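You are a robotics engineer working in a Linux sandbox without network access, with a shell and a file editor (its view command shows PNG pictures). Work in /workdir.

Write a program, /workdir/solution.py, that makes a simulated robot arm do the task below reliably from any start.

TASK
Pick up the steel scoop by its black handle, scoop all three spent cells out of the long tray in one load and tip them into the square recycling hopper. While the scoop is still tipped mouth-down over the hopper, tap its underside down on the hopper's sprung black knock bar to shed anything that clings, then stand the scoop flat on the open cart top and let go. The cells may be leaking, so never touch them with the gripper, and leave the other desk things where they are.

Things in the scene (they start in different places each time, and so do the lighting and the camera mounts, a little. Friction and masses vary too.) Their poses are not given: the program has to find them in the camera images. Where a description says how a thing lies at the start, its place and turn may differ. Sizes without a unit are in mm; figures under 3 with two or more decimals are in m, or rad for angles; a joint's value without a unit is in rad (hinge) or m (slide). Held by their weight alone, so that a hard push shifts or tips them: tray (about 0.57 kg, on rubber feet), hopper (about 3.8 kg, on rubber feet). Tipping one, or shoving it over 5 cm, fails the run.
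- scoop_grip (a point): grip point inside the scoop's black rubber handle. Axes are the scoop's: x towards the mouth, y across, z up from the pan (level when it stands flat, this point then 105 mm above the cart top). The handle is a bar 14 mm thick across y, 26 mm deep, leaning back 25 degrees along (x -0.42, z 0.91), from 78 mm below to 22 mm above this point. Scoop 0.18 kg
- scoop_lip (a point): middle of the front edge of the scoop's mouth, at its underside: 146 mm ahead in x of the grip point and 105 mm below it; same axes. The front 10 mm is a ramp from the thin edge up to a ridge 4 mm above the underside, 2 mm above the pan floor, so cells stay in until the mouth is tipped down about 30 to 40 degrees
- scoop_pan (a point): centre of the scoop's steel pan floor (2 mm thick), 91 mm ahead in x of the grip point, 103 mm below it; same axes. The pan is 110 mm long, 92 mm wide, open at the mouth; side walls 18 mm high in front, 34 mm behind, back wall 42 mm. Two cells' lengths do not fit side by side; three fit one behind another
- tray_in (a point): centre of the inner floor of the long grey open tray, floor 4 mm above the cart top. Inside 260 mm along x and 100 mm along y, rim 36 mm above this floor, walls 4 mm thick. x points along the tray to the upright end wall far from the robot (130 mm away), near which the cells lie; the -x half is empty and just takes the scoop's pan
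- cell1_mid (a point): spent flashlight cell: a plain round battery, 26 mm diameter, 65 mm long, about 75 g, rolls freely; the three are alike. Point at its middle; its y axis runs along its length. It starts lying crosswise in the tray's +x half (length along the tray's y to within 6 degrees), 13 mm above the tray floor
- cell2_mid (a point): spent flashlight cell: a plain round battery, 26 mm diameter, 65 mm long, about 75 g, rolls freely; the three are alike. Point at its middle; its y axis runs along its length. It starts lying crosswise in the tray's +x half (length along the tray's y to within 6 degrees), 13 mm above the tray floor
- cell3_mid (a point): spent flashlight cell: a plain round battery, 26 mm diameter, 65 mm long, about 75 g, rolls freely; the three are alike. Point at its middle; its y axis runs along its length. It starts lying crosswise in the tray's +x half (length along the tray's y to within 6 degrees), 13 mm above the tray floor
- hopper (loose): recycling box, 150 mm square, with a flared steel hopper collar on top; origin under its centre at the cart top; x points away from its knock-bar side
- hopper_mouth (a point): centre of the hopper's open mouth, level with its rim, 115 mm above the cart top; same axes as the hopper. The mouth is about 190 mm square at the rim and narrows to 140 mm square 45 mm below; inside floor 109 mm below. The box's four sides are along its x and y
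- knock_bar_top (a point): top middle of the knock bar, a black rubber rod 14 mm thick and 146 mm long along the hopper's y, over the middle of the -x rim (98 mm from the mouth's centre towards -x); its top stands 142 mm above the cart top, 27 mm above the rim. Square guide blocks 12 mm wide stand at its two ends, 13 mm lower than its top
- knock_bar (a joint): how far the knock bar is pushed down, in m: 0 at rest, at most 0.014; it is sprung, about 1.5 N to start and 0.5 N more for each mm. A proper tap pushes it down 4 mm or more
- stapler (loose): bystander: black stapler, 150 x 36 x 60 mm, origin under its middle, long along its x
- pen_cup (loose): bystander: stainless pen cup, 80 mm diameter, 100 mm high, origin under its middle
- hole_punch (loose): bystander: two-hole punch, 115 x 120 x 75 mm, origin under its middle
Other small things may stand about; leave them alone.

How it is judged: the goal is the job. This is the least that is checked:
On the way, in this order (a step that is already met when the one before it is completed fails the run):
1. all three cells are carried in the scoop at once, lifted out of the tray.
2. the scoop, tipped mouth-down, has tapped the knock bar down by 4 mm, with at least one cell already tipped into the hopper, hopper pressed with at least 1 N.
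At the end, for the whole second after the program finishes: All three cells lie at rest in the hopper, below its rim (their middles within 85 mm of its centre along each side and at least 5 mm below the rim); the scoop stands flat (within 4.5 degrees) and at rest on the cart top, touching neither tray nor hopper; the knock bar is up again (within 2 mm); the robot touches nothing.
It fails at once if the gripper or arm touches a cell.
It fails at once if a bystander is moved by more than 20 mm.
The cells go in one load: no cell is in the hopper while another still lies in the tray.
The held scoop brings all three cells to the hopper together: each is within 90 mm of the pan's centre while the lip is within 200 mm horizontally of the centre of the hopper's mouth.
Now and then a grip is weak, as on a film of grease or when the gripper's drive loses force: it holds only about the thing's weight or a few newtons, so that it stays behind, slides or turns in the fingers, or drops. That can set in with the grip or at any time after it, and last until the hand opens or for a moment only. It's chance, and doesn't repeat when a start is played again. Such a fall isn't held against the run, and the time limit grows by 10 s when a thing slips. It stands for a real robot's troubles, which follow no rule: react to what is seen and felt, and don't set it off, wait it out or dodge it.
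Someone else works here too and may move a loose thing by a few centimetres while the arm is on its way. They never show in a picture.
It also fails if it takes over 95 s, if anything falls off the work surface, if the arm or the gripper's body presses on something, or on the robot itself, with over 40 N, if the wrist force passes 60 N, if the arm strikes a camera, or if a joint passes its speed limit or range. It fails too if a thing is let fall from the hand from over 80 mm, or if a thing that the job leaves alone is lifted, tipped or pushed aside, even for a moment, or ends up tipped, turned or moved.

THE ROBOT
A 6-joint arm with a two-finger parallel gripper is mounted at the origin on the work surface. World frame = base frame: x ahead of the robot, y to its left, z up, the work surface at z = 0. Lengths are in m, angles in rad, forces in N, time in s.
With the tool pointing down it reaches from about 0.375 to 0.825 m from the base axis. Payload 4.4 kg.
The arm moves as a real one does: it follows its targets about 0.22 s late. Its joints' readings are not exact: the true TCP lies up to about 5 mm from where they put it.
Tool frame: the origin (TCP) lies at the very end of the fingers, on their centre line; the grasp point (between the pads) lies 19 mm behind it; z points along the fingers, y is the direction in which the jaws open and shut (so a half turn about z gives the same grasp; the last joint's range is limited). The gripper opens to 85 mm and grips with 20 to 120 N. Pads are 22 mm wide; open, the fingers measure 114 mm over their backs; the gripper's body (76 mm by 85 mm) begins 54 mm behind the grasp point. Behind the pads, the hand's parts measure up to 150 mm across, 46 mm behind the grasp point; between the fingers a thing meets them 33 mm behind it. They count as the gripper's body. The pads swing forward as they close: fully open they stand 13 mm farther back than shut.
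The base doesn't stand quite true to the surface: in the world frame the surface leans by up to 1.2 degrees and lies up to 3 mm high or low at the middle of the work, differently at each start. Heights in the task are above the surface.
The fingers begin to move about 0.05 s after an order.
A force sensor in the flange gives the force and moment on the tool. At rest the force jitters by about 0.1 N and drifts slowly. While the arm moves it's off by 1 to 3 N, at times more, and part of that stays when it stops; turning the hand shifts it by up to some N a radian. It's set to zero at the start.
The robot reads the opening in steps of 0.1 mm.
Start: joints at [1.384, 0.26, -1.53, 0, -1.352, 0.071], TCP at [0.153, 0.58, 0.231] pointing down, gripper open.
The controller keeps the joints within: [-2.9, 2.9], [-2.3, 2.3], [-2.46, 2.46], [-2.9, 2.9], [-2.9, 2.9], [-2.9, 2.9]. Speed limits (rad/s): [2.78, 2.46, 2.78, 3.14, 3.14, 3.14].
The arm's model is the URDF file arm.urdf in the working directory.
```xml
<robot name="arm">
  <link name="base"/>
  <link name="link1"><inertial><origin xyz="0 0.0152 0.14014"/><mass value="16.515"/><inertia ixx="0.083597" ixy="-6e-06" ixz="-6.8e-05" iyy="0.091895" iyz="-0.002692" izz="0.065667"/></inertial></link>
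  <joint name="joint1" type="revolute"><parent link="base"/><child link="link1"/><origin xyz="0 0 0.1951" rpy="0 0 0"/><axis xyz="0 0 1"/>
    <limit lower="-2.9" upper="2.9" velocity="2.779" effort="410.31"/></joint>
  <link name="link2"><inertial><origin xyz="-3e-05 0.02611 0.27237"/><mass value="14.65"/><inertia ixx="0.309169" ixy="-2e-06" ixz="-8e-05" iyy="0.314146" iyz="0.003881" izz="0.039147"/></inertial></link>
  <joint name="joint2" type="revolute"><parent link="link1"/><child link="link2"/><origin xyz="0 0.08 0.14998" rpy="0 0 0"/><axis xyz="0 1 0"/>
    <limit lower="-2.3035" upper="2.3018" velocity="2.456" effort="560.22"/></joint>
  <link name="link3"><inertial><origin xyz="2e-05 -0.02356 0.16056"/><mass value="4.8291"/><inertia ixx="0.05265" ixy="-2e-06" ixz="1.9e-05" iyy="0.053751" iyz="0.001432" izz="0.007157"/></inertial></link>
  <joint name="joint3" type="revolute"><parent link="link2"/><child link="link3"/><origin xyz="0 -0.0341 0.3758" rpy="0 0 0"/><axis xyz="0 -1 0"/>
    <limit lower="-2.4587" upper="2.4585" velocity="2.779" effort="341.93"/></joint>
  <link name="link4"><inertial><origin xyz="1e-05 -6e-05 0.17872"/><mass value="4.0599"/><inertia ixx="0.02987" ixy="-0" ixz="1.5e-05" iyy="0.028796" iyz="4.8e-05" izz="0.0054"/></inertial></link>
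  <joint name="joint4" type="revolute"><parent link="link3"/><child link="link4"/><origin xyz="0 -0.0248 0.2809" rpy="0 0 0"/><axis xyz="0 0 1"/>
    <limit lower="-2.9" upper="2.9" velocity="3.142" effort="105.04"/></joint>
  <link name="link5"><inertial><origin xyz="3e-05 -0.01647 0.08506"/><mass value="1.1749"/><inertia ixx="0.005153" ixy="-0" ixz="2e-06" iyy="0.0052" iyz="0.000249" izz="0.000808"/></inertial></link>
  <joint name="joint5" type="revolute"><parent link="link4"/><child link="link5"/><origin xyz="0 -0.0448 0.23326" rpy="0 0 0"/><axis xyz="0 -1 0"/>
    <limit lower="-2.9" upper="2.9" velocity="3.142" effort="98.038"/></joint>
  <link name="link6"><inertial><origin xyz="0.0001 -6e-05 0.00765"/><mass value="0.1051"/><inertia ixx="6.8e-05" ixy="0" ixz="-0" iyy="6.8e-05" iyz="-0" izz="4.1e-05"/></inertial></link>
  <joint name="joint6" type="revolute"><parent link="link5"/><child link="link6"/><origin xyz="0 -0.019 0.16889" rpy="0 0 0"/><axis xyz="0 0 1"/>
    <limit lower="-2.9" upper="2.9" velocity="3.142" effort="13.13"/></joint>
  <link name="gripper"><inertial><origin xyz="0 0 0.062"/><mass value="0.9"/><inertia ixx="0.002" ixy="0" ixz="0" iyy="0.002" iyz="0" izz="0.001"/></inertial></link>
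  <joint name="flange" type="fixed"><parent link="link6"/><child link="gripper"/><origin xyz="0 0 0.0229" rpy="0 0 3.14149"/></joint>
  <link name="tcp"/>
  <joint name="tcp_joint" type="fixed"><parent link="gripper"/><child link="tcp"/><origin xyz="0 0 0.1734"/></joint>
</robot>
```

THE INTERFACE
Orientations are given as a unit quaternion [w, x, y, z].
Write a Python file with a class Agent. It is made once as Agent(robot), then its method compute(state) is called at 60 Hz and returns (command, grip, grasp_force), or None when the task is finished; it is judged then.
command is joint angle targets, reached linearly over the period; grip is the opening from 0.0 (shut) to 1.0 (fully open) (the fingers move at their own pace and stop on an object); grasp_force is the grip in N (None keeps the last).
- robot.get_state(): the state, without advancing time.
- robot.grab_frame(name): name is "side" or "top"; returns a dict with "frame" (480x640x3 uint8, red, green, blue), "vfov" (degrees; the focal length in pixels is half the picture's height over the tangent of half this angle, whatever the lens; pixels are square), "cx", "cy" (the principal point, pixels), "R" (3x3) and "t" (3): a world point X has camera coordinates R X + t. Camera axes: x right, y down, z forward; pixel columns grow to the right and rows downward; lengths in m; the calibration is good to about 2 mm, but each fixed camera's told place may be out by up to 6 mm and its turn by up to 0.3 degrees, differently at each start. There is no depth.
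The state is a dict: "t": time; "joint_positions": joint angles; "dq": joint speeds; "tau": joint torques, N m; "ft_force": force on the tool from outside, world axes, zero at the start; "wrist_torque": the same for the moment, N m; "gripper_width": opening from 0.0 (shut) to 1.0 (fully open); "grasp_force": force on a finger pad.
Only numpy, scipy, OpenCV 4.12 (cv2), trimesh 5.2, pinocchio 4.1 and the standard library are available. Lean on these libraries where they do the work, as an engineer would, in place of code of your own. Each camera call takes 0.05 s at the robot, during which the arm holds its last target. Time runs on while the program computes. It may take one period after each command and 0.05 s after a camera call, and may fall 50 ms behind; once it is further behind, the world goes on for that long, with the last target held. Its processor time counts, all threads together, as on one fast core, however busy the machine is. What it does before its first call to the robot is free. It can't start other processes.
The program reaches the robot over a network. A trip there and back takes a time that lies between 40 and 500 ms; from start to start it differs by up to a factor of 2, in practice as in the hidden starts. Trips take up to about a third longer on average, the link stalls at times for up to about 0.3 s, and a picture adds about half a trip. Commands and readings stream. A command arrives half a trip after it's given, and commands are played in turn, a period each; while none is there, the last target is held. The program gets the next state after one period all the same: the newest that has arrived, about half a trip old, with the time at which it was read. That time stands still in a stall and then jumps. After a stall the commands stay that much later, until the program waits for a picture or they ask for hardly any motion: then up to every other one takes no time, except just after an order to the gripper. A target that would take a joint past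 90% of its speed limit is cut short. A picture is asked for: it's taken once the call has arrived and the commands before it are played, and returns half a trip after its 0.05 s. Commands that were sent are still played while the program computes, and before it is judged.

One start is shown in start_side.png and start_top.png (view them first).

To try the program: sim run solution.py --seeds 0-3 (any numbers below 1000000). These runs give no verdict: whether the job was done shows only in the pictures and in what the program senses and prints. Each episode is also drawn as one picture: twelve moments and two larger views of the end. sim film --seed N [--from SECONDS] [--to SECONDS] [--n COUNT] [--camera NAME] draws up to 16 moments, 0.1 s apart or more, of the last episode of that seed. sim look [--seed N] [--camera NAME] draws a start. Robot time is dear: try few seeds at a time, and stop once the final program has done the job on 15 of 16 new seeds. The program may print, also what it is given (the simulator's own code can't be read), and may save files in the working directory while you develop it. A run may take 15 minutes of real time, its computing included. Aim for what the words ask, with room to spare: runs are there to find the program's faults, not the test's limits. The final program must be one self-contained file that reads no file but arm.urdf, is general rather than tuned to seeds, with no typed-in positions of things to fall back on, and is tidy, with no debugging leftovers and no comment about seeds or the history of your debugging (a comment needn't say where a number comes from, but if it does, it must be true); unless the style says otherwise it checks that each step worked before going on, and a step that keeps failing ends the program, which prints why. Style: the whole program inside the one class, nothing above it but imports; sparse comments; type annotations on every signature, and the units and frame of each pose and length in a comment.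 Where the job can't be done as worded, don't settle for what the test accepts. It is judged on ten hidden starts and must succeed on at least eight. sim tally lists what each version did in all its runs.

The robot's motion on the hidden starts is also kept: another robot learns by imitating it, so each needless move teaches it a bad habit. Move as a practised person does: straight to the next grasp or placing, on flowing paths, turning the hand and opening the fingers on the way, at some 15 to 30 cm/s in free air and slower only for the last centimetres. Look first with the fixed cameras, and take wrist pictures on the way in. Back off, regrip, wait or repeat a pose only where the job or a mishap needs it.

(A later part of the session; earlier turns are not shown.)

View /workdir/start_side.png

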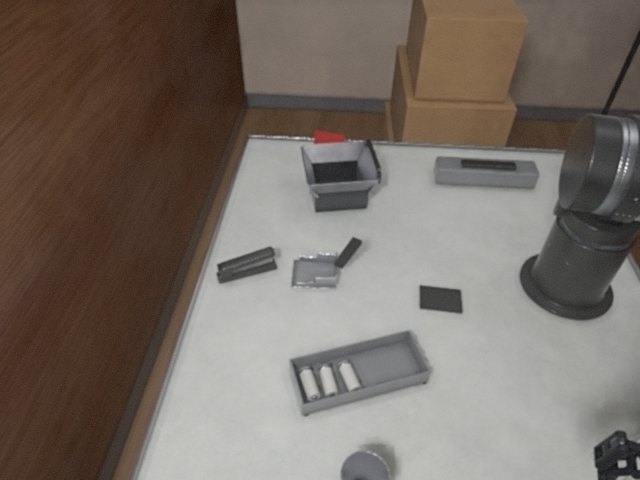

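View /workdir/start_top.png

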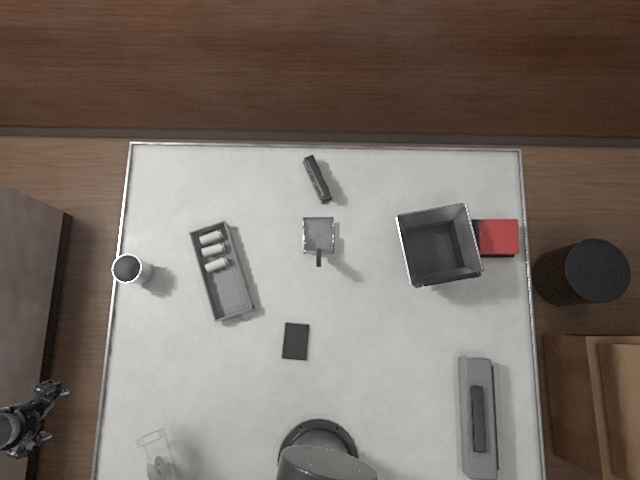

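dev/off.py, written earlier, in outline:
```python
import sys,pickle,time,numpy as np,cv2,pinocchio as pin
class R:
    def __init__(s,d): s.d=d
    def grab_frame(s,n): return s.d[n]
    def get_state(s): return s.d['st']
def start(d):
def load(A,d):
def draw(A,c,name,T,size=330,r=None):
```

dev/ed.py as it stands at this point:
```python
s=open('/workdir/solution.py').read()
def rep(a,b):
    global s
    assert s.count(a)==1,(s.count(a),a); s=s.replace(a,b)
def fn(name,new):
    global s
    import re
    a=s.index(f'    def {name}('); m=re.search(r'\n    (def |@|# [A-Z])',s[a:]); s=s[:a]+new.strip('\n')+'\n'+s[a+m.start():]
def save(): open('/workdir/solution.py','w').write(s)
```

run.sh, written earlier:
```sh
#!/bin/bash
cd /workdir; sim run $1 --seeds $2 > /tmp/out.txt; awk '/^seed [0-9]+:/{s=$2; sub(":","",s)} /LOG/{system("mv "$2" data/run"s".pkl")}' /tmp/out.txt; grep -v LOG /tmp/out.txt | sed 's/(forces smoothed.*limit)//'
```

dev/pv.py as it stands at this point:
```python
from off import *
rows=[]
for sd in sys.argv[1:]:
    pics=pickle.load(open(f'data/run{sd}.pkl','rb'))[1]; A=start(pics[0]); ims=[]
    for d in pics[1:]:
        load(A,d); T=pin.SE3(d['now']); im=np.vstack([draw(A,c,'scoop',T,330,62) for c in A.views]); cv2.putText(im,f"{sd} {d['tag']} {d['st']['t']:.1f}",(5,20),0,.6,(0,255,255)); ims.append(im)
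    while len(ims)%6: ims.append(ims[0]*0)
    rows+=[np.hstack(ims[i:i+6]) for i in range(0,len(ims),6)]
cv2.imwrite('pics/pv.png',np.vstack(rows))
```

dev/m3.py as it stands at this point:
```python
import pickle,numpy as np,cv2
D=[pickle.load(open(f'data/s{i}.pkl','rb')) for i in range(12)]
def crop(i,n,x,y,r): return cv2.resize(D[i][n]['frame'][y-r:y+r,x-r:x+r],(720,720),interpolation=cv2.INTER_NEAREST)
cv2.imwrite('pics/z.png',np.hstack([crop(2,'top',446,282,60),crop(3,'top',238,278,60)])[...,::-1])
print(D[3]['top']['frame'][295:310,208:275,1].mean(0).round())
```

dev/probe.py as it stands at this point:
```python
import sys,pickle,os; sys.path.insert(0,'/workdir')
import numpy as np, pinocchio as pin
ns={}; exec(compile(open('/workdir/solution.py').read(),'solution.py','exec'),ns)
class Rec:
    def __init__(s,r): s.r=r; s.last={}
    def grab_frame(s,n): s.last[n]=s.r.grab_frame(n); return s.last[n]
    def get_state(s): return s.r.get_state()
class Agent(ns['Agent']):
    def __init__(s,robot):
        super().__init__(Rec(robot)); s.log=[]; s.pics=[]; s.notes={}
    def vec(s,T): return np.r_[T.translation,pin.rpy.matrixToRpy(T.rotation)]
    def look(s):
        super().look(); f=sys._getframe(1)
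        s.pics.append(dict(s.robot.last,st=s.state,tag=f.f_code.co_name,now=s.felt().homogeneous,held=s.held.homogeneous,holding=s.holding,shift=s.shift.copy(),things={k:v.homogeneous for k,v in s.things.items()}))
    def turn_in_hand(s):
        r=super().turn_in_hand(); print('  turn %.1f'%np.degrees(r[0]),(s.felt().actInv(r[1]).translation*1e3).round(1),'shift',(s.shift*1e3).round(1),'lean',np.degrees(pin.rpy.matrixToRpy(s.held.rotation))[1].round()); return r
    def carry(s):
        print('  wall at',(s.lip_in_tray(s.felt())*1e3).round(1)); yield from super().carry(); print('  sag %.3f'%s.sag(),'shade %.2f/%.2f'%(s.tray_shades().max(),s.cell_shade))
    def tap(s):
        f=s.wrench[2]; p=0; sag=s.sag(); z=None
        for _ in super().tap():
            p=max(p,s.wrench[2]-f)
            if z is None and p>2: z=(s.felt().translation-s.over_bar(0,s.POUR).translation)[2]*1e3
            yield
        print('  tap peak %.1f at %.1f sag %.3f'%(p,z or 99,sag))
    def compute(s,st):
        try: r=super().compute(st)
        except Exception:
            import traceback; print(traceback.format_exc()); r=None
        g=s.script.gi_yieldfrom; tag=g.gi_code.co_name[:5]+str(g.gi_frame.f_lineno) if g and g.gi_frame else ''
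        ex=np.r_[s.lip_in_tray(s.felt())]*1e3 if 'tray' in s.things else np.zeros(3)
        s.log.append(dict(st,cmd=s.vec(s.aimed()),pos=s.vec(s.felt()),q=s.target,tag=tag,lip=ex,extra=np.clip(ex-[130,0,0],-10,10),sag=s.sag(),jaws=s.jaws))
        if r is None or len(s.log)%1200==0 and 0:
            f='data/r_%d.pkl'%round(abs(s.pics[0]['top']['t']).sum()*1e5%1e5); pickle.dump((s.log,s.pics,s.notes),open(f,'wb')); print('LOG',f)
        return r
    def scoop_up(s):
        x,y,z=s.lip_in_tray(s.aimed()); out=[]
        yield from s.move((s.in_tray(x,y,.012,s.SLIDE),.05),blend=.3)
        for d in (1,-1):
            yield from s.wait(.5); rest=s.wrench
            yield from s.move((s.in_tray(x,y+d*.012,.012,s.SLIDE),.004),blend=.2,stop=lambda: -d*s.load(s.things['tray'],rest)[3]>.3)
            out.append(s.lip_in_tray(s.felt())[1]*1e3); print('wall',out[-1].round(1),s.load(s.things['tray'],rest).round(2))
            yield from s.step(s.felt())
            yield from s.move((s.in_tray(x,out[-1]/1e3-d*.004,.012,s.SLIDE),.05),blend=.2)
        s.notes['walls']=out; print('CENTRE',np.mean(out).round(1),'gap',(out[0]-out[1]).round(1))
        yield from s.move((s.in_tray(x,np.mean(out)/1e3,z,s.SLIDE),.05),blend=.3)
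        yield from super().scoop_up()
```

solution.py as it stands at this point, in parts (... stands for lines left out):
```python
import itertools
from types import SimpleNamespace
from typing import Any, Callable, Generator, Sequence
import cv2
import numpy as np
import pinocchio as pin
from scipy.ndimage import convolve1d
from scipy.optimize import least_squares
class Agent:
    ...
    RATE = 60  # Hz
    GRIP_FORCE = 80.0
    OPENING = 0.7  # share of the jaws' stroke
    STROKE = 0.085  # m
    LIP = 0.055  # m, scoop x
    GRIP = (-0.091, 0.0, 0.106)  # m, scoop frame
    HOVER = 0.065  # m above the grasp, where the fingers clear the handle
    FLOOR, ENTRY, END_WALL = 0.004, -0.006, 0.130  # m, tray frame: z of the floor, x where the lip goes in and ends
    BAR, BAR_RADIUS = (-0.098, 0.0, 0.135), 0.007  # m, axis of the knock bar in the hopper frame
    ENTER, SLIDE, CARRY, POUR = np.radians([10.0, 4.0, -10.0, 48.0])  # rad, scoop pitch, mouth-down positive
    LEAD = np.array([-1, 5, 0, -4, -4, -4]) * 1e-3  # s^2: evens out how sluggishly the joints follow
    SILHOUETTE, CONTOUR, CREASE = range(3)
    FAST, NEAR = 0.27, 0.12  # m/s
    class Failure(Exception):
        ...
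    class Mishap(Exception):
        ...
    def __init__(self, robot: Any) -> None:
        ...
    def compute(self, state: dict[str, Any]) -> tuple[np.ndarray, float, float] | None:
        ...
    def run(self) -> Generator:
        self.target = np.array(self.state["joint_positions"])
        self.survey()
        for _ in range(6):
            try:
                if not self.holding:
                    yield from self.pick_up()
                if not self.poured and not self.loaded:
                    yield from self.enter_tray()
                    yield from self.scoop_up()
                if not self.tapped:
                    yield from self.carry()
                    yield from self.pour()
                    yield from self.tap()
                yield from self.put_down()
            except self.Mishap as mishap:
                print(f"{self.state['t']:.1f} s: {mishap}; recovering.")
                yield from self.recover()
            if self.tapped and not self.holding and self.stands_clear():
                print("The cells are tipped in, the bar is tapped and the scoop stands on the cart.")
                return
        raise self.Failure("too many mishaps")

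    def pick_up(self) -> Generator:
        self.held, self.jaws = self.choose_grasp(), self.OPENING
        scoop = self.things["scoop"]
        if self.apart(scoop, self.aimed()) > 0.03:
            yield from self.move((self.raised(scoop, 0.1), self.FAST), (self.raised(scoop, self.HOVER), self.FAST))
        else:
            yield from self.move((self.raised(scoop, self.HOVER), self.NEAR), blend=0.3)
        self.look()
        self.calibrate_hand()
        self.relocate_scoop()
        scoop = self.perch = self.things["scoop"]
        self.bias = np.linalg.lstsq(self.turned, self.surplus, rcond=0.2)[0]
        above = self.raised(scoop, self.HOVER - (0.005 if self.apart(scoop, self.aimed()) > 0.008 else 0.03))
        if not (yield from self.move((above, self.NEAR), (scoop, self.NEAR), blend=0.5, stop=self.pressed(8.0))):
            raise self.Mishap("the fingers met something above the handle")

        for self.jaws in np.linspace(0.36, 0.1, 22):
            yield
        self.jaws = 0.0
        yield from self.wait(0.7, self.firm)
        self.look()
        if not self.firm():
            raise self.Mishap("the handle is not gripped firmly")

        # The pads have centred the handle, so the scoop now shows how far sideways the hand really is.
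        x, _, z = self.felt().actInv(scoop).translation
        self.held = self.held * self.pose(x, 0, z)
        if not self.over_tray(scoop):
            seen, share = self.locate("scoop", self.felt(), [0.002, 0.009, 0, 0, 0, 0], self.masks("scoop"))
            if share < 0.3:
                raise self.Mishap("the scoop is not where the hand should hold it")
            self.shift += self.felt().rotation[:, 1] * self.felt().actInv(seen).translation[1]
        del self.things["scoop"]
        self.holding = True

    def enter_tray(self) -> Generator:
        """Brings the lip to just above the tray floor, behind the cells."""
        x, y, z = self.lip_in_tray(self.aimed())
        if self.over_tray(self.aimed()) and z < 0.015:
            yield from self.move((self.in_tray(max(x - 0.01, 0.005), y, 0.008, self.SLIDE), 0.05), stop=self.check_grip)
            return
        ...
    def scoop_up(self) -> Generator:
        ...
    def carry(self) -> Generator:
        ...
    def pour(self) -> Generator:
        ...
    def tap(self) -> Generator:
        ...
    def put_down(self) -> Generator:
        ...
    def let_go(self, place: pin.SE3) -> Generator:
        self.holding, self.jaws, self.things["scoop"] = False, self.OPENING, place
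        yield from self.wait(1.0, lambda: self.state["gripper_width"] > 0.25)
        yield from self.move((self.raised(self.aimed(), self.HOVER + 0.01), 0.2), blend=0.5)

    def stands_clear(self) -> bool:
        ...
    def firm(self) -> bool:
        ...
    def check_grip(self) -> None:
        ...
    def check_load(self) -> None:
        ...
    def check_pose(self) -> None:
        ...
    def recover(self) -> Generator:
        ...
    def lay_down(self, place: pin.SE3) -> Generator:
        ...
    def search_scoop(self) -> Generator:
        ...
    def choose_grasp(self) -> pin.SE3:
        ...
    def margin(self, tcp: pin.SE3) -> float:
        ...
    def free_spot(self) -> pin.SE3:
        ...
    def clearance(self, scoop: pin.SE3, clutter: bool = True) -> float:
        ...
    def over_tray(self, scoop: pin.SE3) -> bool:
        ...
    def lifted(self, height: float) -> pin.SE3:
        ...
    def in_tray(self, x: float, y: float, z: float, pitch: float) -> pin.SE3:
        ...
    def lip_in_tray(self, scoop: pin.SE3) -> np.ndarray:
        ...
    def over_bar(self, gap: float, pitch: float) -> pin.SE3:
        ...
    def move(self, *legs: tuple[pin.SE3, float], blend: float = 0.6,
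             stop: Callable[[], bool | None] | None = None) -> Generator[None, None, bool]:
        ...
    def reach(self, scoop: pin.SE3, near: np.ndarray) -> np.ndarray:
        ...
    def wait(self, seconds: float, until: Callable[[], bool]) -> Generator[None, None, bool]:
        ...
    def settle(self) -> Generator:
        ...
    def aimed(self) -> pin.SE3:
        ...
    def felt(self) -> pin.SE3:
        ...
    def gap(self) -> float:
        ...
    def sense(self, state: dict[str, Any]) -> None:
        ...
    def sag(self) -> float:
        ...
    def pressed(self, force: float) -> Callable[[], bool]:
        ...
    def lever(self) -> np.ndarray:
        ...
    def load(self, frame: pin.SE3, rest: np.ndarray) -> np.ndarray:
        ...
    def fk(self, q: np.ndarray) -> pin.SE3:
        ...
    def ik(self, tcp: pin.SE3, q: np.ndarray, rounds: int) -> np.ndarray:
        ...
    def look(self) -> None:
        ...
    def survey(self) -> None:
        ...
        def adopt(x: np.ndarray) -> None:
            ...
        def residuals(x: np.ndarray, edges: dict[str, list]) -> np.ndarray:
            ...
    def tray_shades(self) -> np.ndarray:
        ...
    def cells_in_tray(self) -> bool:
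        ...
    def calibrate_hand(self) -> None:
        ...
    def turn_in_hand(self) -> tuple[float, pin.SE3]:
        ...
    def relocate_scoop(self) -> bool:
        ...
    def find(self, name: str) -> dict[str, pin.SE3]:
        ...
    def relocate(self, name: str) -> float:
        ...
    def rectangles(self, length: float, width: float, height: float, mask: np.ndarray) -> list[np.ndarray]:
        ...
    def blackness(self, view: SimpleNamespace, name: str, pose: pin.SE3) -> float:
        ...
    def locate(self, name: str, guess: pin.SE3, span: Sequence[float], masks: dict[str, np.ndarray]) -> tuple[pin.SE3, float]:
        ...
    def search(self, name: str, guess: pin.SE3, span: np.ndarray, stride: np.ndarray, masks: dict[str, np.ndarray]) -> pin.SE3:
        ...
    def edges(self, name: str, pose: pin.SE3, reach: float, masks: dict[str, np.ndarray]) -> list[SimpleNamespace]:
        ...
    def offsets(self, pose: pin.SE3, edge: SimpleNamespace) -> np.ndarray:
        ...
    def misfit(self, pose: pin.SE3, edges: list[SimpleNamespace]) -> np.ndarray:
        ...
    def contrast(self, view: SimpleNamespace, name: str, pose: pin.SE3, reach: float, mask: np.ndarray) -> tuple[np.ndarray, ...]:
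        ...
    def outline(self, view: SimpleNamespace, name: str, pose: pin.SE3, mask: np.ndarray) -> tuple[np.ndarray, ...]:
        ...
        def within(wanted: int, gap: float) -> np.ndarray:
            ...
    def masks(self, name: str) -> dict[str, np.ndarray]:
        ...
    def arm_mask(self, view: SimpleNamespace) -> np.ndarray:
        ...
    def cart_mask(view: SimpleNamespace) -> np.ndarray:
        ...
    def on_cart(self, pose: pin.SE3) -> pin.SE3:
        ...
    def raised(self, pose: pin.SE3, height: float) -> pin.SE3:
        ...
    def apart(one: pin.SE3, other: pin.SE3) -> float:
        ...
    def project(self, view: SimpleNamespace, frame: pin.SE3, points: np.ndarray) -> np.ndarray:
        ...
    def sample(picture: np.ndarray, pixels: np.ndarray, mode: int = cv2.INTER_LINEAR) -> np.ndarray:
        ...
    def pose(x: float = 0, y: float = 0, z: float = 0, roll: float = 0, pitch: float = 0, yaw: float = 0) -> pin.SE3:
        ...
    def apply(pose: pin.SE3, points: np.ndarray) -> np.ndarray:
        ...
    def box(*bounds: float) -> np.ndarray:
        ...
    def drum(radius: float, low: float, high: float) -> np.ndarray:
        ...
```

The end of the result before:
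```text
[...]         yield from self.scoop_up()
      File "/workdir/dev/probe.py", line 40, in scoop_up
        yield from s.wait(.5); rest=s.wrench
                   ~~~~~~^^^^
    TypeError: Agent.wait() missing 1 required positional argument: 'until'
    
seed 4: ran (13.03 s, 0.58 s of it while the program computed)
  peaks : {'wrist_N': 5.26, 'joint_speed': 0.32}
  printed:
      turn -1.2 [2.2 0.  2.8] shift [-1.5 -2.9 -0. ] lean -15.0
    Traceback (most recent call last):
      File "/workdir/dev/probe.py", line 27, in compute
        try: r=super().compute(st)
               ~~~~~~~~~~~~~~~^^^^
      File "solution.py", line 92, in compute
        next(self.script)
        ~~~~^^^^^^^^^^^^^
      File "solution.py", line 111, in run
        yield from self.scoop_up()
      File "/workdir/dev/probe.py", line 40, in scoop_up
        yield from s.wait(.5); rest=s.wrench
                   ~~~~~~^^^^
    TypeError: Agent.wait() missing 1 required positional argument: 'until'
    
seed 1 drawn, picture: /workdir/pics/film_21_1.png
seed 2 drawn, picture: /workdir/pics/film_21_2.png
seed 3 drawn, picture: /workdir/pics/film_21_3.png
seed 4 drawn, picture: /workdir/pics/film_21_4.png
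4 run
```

```bash
cd /workdir; sed -i 's/s.wait(.5)/s.wait(.5,lambda:0)/' dev/probe.py; sed -i '1i import os; os.environ["OMP_NUM_THREADS"]=os.environ["OPENBLAS_NUM_THREADS"]="1"' dev/off.py
cat > dev/cl.py <<'E'
from off import *
rows=[]
for sd in sys.argv[1:]:
    L,pics,N=pickle.load(open(f'data/run{sd}.pkl','rb')); A=start(pics[0])
    k=[i for i,d in enumerate(pics) if d['tag']=='pick_up' and d['st']['gripper_width']<.3][0]; d=pics[k]
    Rm=d['now'][:3,:3]; S=[l for l in L if l['t']<d['st']['t'] and .16<l['gripper_width']<.5]
    print(sd,N,' '.join('%.0f:%.0f'%(l['gripper_width']*85,100*((l['wrist_torque']-S[0]['wrist_torque'])@Rm)[0]) for l in S),'grip',round(d['st']['grasp_force']))
    load(A,d); T=pin.SE3(d['now']); mk=A.masks('scoop')
    print('  ',[(list(m),vec(T.actInv(r[0]))[:2],round(float(r[1]),2)) for m in ({'top':mk['top']},{'side':mk['side']},mk) for r in [A.locate('scoop',T,[.002,.009,0,0,0,0],m)]],'before',vec(T.actInv(A.things['scoop'])))
    S=A.locate('scoop',T,[.002,.009,0,0,0,0],mk)[0]; ims=[draw(A,c,'scoop',S,320) for c in A.views]; P=A.things['scoop']
    load(A,pics[k-1]); ims=[draw(A,c,'scoop',P,320) for c in A.views]+ims
    load(A,[p for p in pics if p['tag']=='enter_tray'][0]); ims+=[draw(A,c,'scoop',A.felt(),320) for c in A.views]; rows.append(np.hstack(ims))
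cv2.imwrite('pics/z.png',np.vstack(rows))
E
python3 dev/cl.py 1 2 3 4; python3 dev/plot.py data/run1.pkl
```

View /workdir/pics/z.png

View /workdir/pics/plot.png

```text
1 {} 41:0 39:2 36:1 34:2 33:1 31:0 26:-0 25:-0 21:1 20:1 18:0 14:10 grip 18
   [(['top'], array([-1.9, -1.1]), 0.71), (['side'], array([-0.1,  0.1]), 0.7), (['top', 'side'], array([-0.2, -0.4]), 0.72)] before [-0.8 -0.5 -1.1 -0.1  0.1  0. ]
2 {} 41:0 38:-1 35:1 33:0 30:-0 28:0 25:-0 23:-0 20:-0 18:-1 15:-0 grip 78
   [(['top'], array([ 0.3, -1.6]), 0.82), (['side'], array([-1.3, -0.9]), 0.76), (['top', 'side'], array([-0.5, -1.3]), 0.87)] before [-1.5 -0.6 -1.8 -0.   0.2 -0. ]
3 {} 40:0 38:-1 35:1 33:-1 30:25 28:1 25:3 23:6 20:5 18:5 15:36 grip 79
   [(['top'], array([ 2.4, -6.7]), 0.66), (['side'], array([  1.7, -10.4]), 0.75), (['top', 'side'], array([  1.8, -10.1]), 0.71)] before [ 0.  -0.1  0.3  0.  -0.  -0. ]
4 {} 41:0 39:1 36:1 34:0 31:2 29:1 26:2 24:1 21:3 19:1 18:7 14:76 grip 77
   [(['top'], array([ 0.6, -1.9]), 0.7), (['side'], array([-1.1, -1.3]), 0.49), (['top', 'side'], array([-0.1, -1.7]), 0.72)] before [-1.  -0.2 -1.4 -0.   0.1 -0. ]
```

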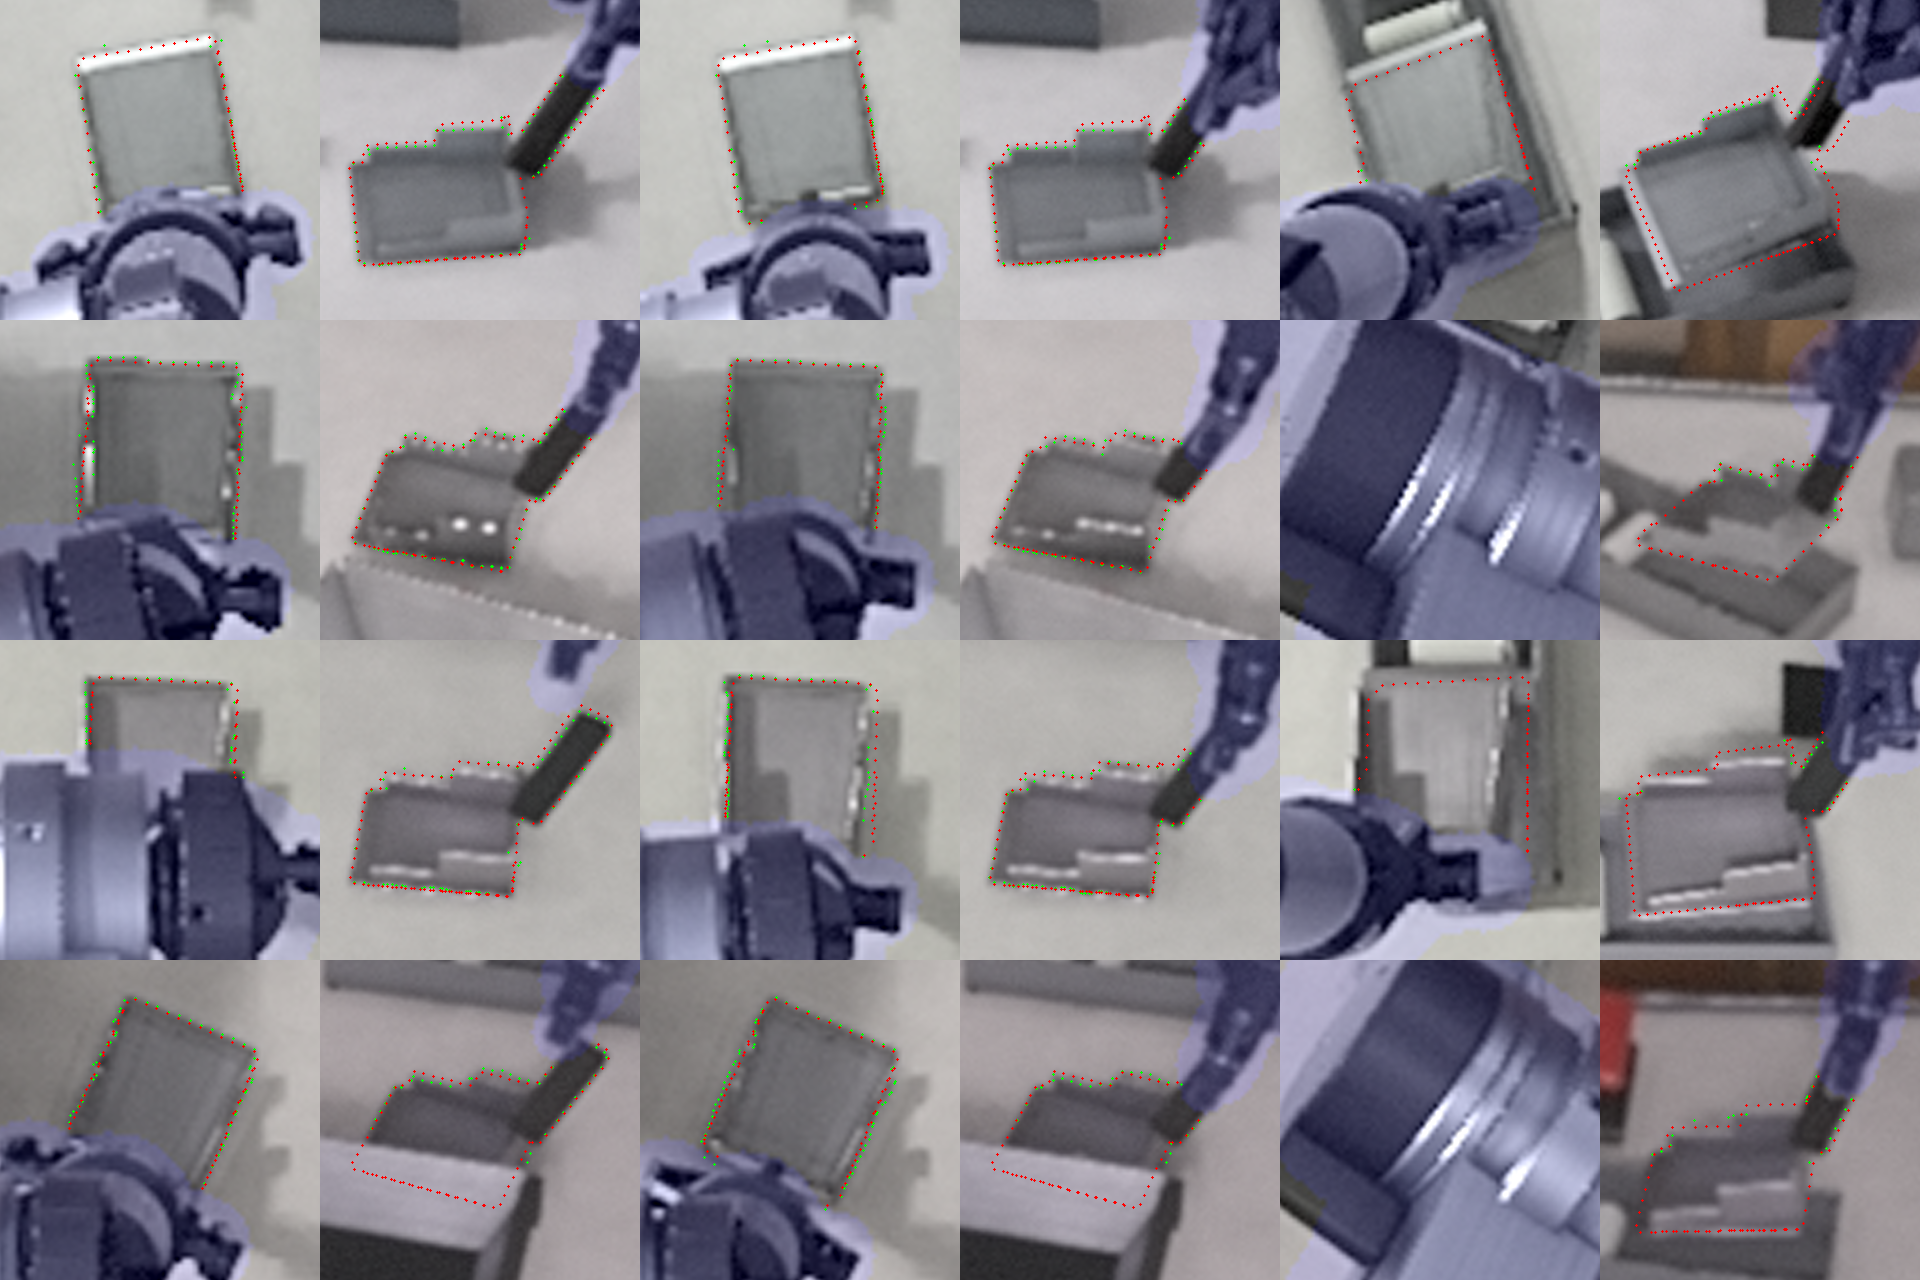

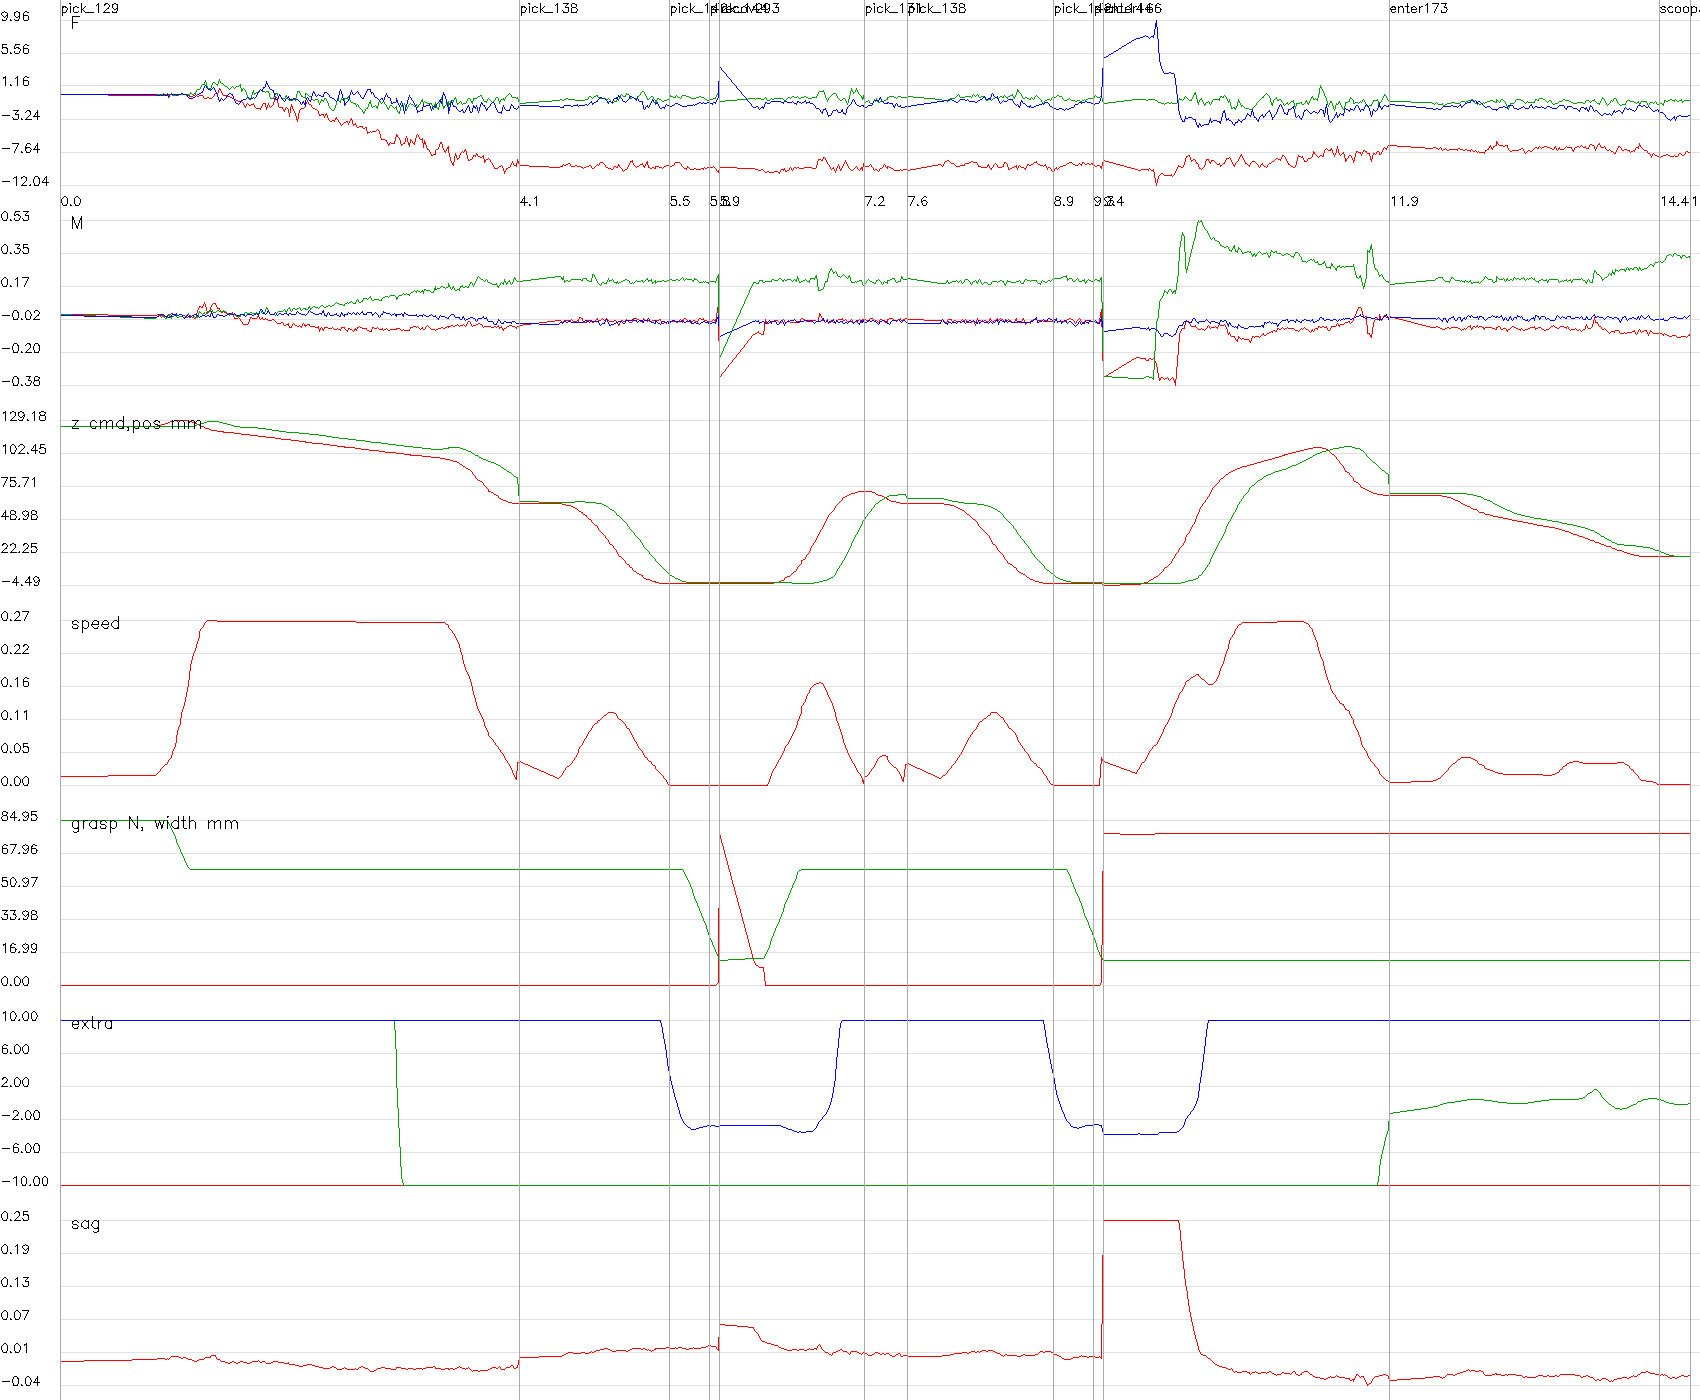

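```bash
cd /workdir/dev; python3 - <<'E'
from ed import *
rep("""        else:
            yield from self.move((self.raised(scoop, self.HOVER), self.NEAR), blend=0.3)
""","")
rep("""        for self.jaws in np.linspace(0.36, 0.1, 22):
            yield
        self.jaws = 0.0
        yield from self.wait(0.7, self.firm)
        self.look()
        if not self.firm():
            raise self.Mishap("the handle is not gripped firmly")

        # The pads have centred the handle, so the scoop now shows how far sideways the hand really is.
        x, _, z = self.felt().actInv(scoop).translation
        self.held = self.held * self.pose(x, 0, z)
        if not self.over_tray(scoop):
            seen, share = self.locate("scoop", self.felt(), [0.002, 0.009, 0, 0, 0, 0], self.masks("scoop"))
            if share < 0.3:
                raise self.Mishap("the scoop is not where the hand should hold it")
            self.shift += self.felt().rotation[:, 1] * self.felt().actInv(seen).translation[1]
        del self.things["scoop"]
        self.holding = True
""","""        yield from self.close_fingers()
        self.calibrate_grasp()
        del self.things["scoop"]
        self.holding = True

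    def close_fingers(self) -> Generator:
        for _ in range(3):
            for opening in np.r_[np.linspace(0.42, 0.14, 26), 0.0]:
                self.jaws = opening
                yield
            yield from self.wait(0.6, self.firm)
            self.look()
            if self.firm():
                return
            if not 0.01 < self.gap() < 0.017:
                raise self.Mishap("the fingers missed the handle")
            print(f"{self.state['t']:.1f} s: the grip is weak; gripping again.")
            self.jaws = self.OPENING
            yield from self.wait(0.8, lambda: self.gap() > 0.035)
        raise self.Failure("the gripper does not hold the handle firmly")
""")
rep("something above the handle\")\n\n","something above the handle\")\n")
rep('''    def turn_in_hand(''','''    def calibrate_grasp(self) -> None:
        """The pads have centred the handle, so the scoop now shows how far sideways the hand really is."""
        x, _, z = self.felt().actInv(self.things["scoop"]).translation
        self.held = self.held * self.pose(x, 0, z)
        felt, masks = self.felt(), self.masks("scoop")
        if self.over_tray(felt):
            return
        seen, share = self.locate("scoop", felt, [0.002, 0.01, 0, 0, 0, 0], masks)
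        if self.apart(seen, felt) > 0.004:  # pushed this far, the scoop tips and is caught a little high
            seen, share = self.locate("scoop", seen, [0.002, 0.006, 0.005, 0, 0, 0], masks)
        if share < 0.3:
            raise self.Mishap("the scoop is not where the hand should hold it")
        _, y, z = felt.actInv(seen).translation
        self.shift += felt.rotation[:, 1] * y
        self.held = self.held * self.pose(z=z)

    def turn_in_hand(''')
rep("self.HOVER + 0.01), 0.2)","self.HOVER + 0.005), 0.2)")
save()
E
cd ..; dev/run.sh dev/probe.py 2-5
```

```text
seed 2: ran (14.55 s, 0.69 s of it while the program computed)
  peaks : {'wrist_N': 13.7, 'joint_speed': 0.2}; upsets: ['scoop was moved 19 mm at 4.4 s']
  printed:
      turn -1.1 [ 3.2  0.  -2.2] shift [-1.2 -1.8 -0. ] lean -15.0
    wall 0.3 [ 0.05 -1.51  0.31 -0.31 -0.05 -0.07]
    Traceback (most recent call last):
      File "/workdir/dev/probe.py", line 27, in compute
        try: r=super().compute(st)
               ~~~~~~~~~~~~~~~^^^^
      File "solution.py", line 92, in compute
        next(self.script)
        ~~~~^^^^^^^^^^^^^
      File "solution.py", line 111, in run
        yield from self.scoop_up()
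      File "/workdir/dev/probe.py", line 43, in scoop_up
        yield from s.step(s.felt())
                   ^^^^^^
    AttributeError: 'Agent' object has no attribute 'step'
    
seed 3: ran (15.17 s, 0.7 s of it while the program computed)
  peaks : {'wrist_N': 10.44, 'joint_speed': 0.21}; upsets: ['scoop was moved 25 mm at 3.6 s']
  printed:
      turn 1.1 [-5.7  0.   1. ] shift [-0.1 -5.4 -0. ] lean -10.0
    wall 3.9 [-0.14 -1.33  0.27 -0.33 -0.05 -0.17]
    Traceback (most recent call last):
      File "/workdir/dev/probe.py", line 27, in compute
        try: r=super().compute(st)
               ~~~~~~~~~~~~~~~^^^^
      File "solution.py", line 92, in compute
        next(self.script)
        ~~~~^^^^^^^^^^^^^
      File "solution.py", line 111, in run
        yield from self.scoop_up()
      File "/workdir/dev/probe.py", line 43, in scoop_up
        yield from s.step(s.felt())
                   ^^^^^^
    AttributeError: 'Agent' object has no attribute 'step'
    
seed 4: ran (11.07 s, 0.58 s of it while the program computed)
  peaks : {'wrist_N': 18.08, 'joint_speed': 0.22}
  printed:
    7.0 s: the grip is weak; gripping again.
    8.2 s: the grip is weak; gripping again.
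    9.4 s: the grip is weak; gripping again.
    Giving up: the gripper does not hold the handle firmly.
seed 5: ran (27.11 s, 0.74 s of it while the program computed)
  peaks : {'wrist_N': 50.51, 'joint_speed': 0.3}
  printed:
    8.4 s: the scoop's load does not feel right; recovering.
      turn -0.6 [-0.4 -0.   8. ] shift [-0.2 -5.3 -0.1] lean -10.0
      turn 2.4 [-4.7 -0.   9.4] shift [-2.6 -5.9  0.2] lean -15.0
    wall 4.4 [ 0.11 -0.47  0.1  -0.3   0.05 -0.07]
    Traceback (most recent call last):
      File "/workdir/dev/probe.py", line 27, in compute
        try: r=super().compute(st)
               ~~~~~~~~~~~~~~~^^^^
      File "solution.py", line 92, in compute
        next(self.script)
        ~~~~^^^^^^^^^^^^^
      File "solution.py", line 111, in run
        yield from self.scoop_up()
      File "/workdir/dev/probe.py", line 43, in scoop_up
        yield from s.step(s.felt())
                   ^^^^^^
    AttributeError: 'Agent' object has no attribute 'step'
    
seed 2 drawn, picture: /workdir/pics/film_25_2.png
seed 3 drawn, picture: /workdir/pics/film_25_3.png
seed 4 drawn, picture: /workdir/pics/film_25_4.png
seed 5 drawn, picture: /workdir/pics/film_25_5.png
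4 run
```

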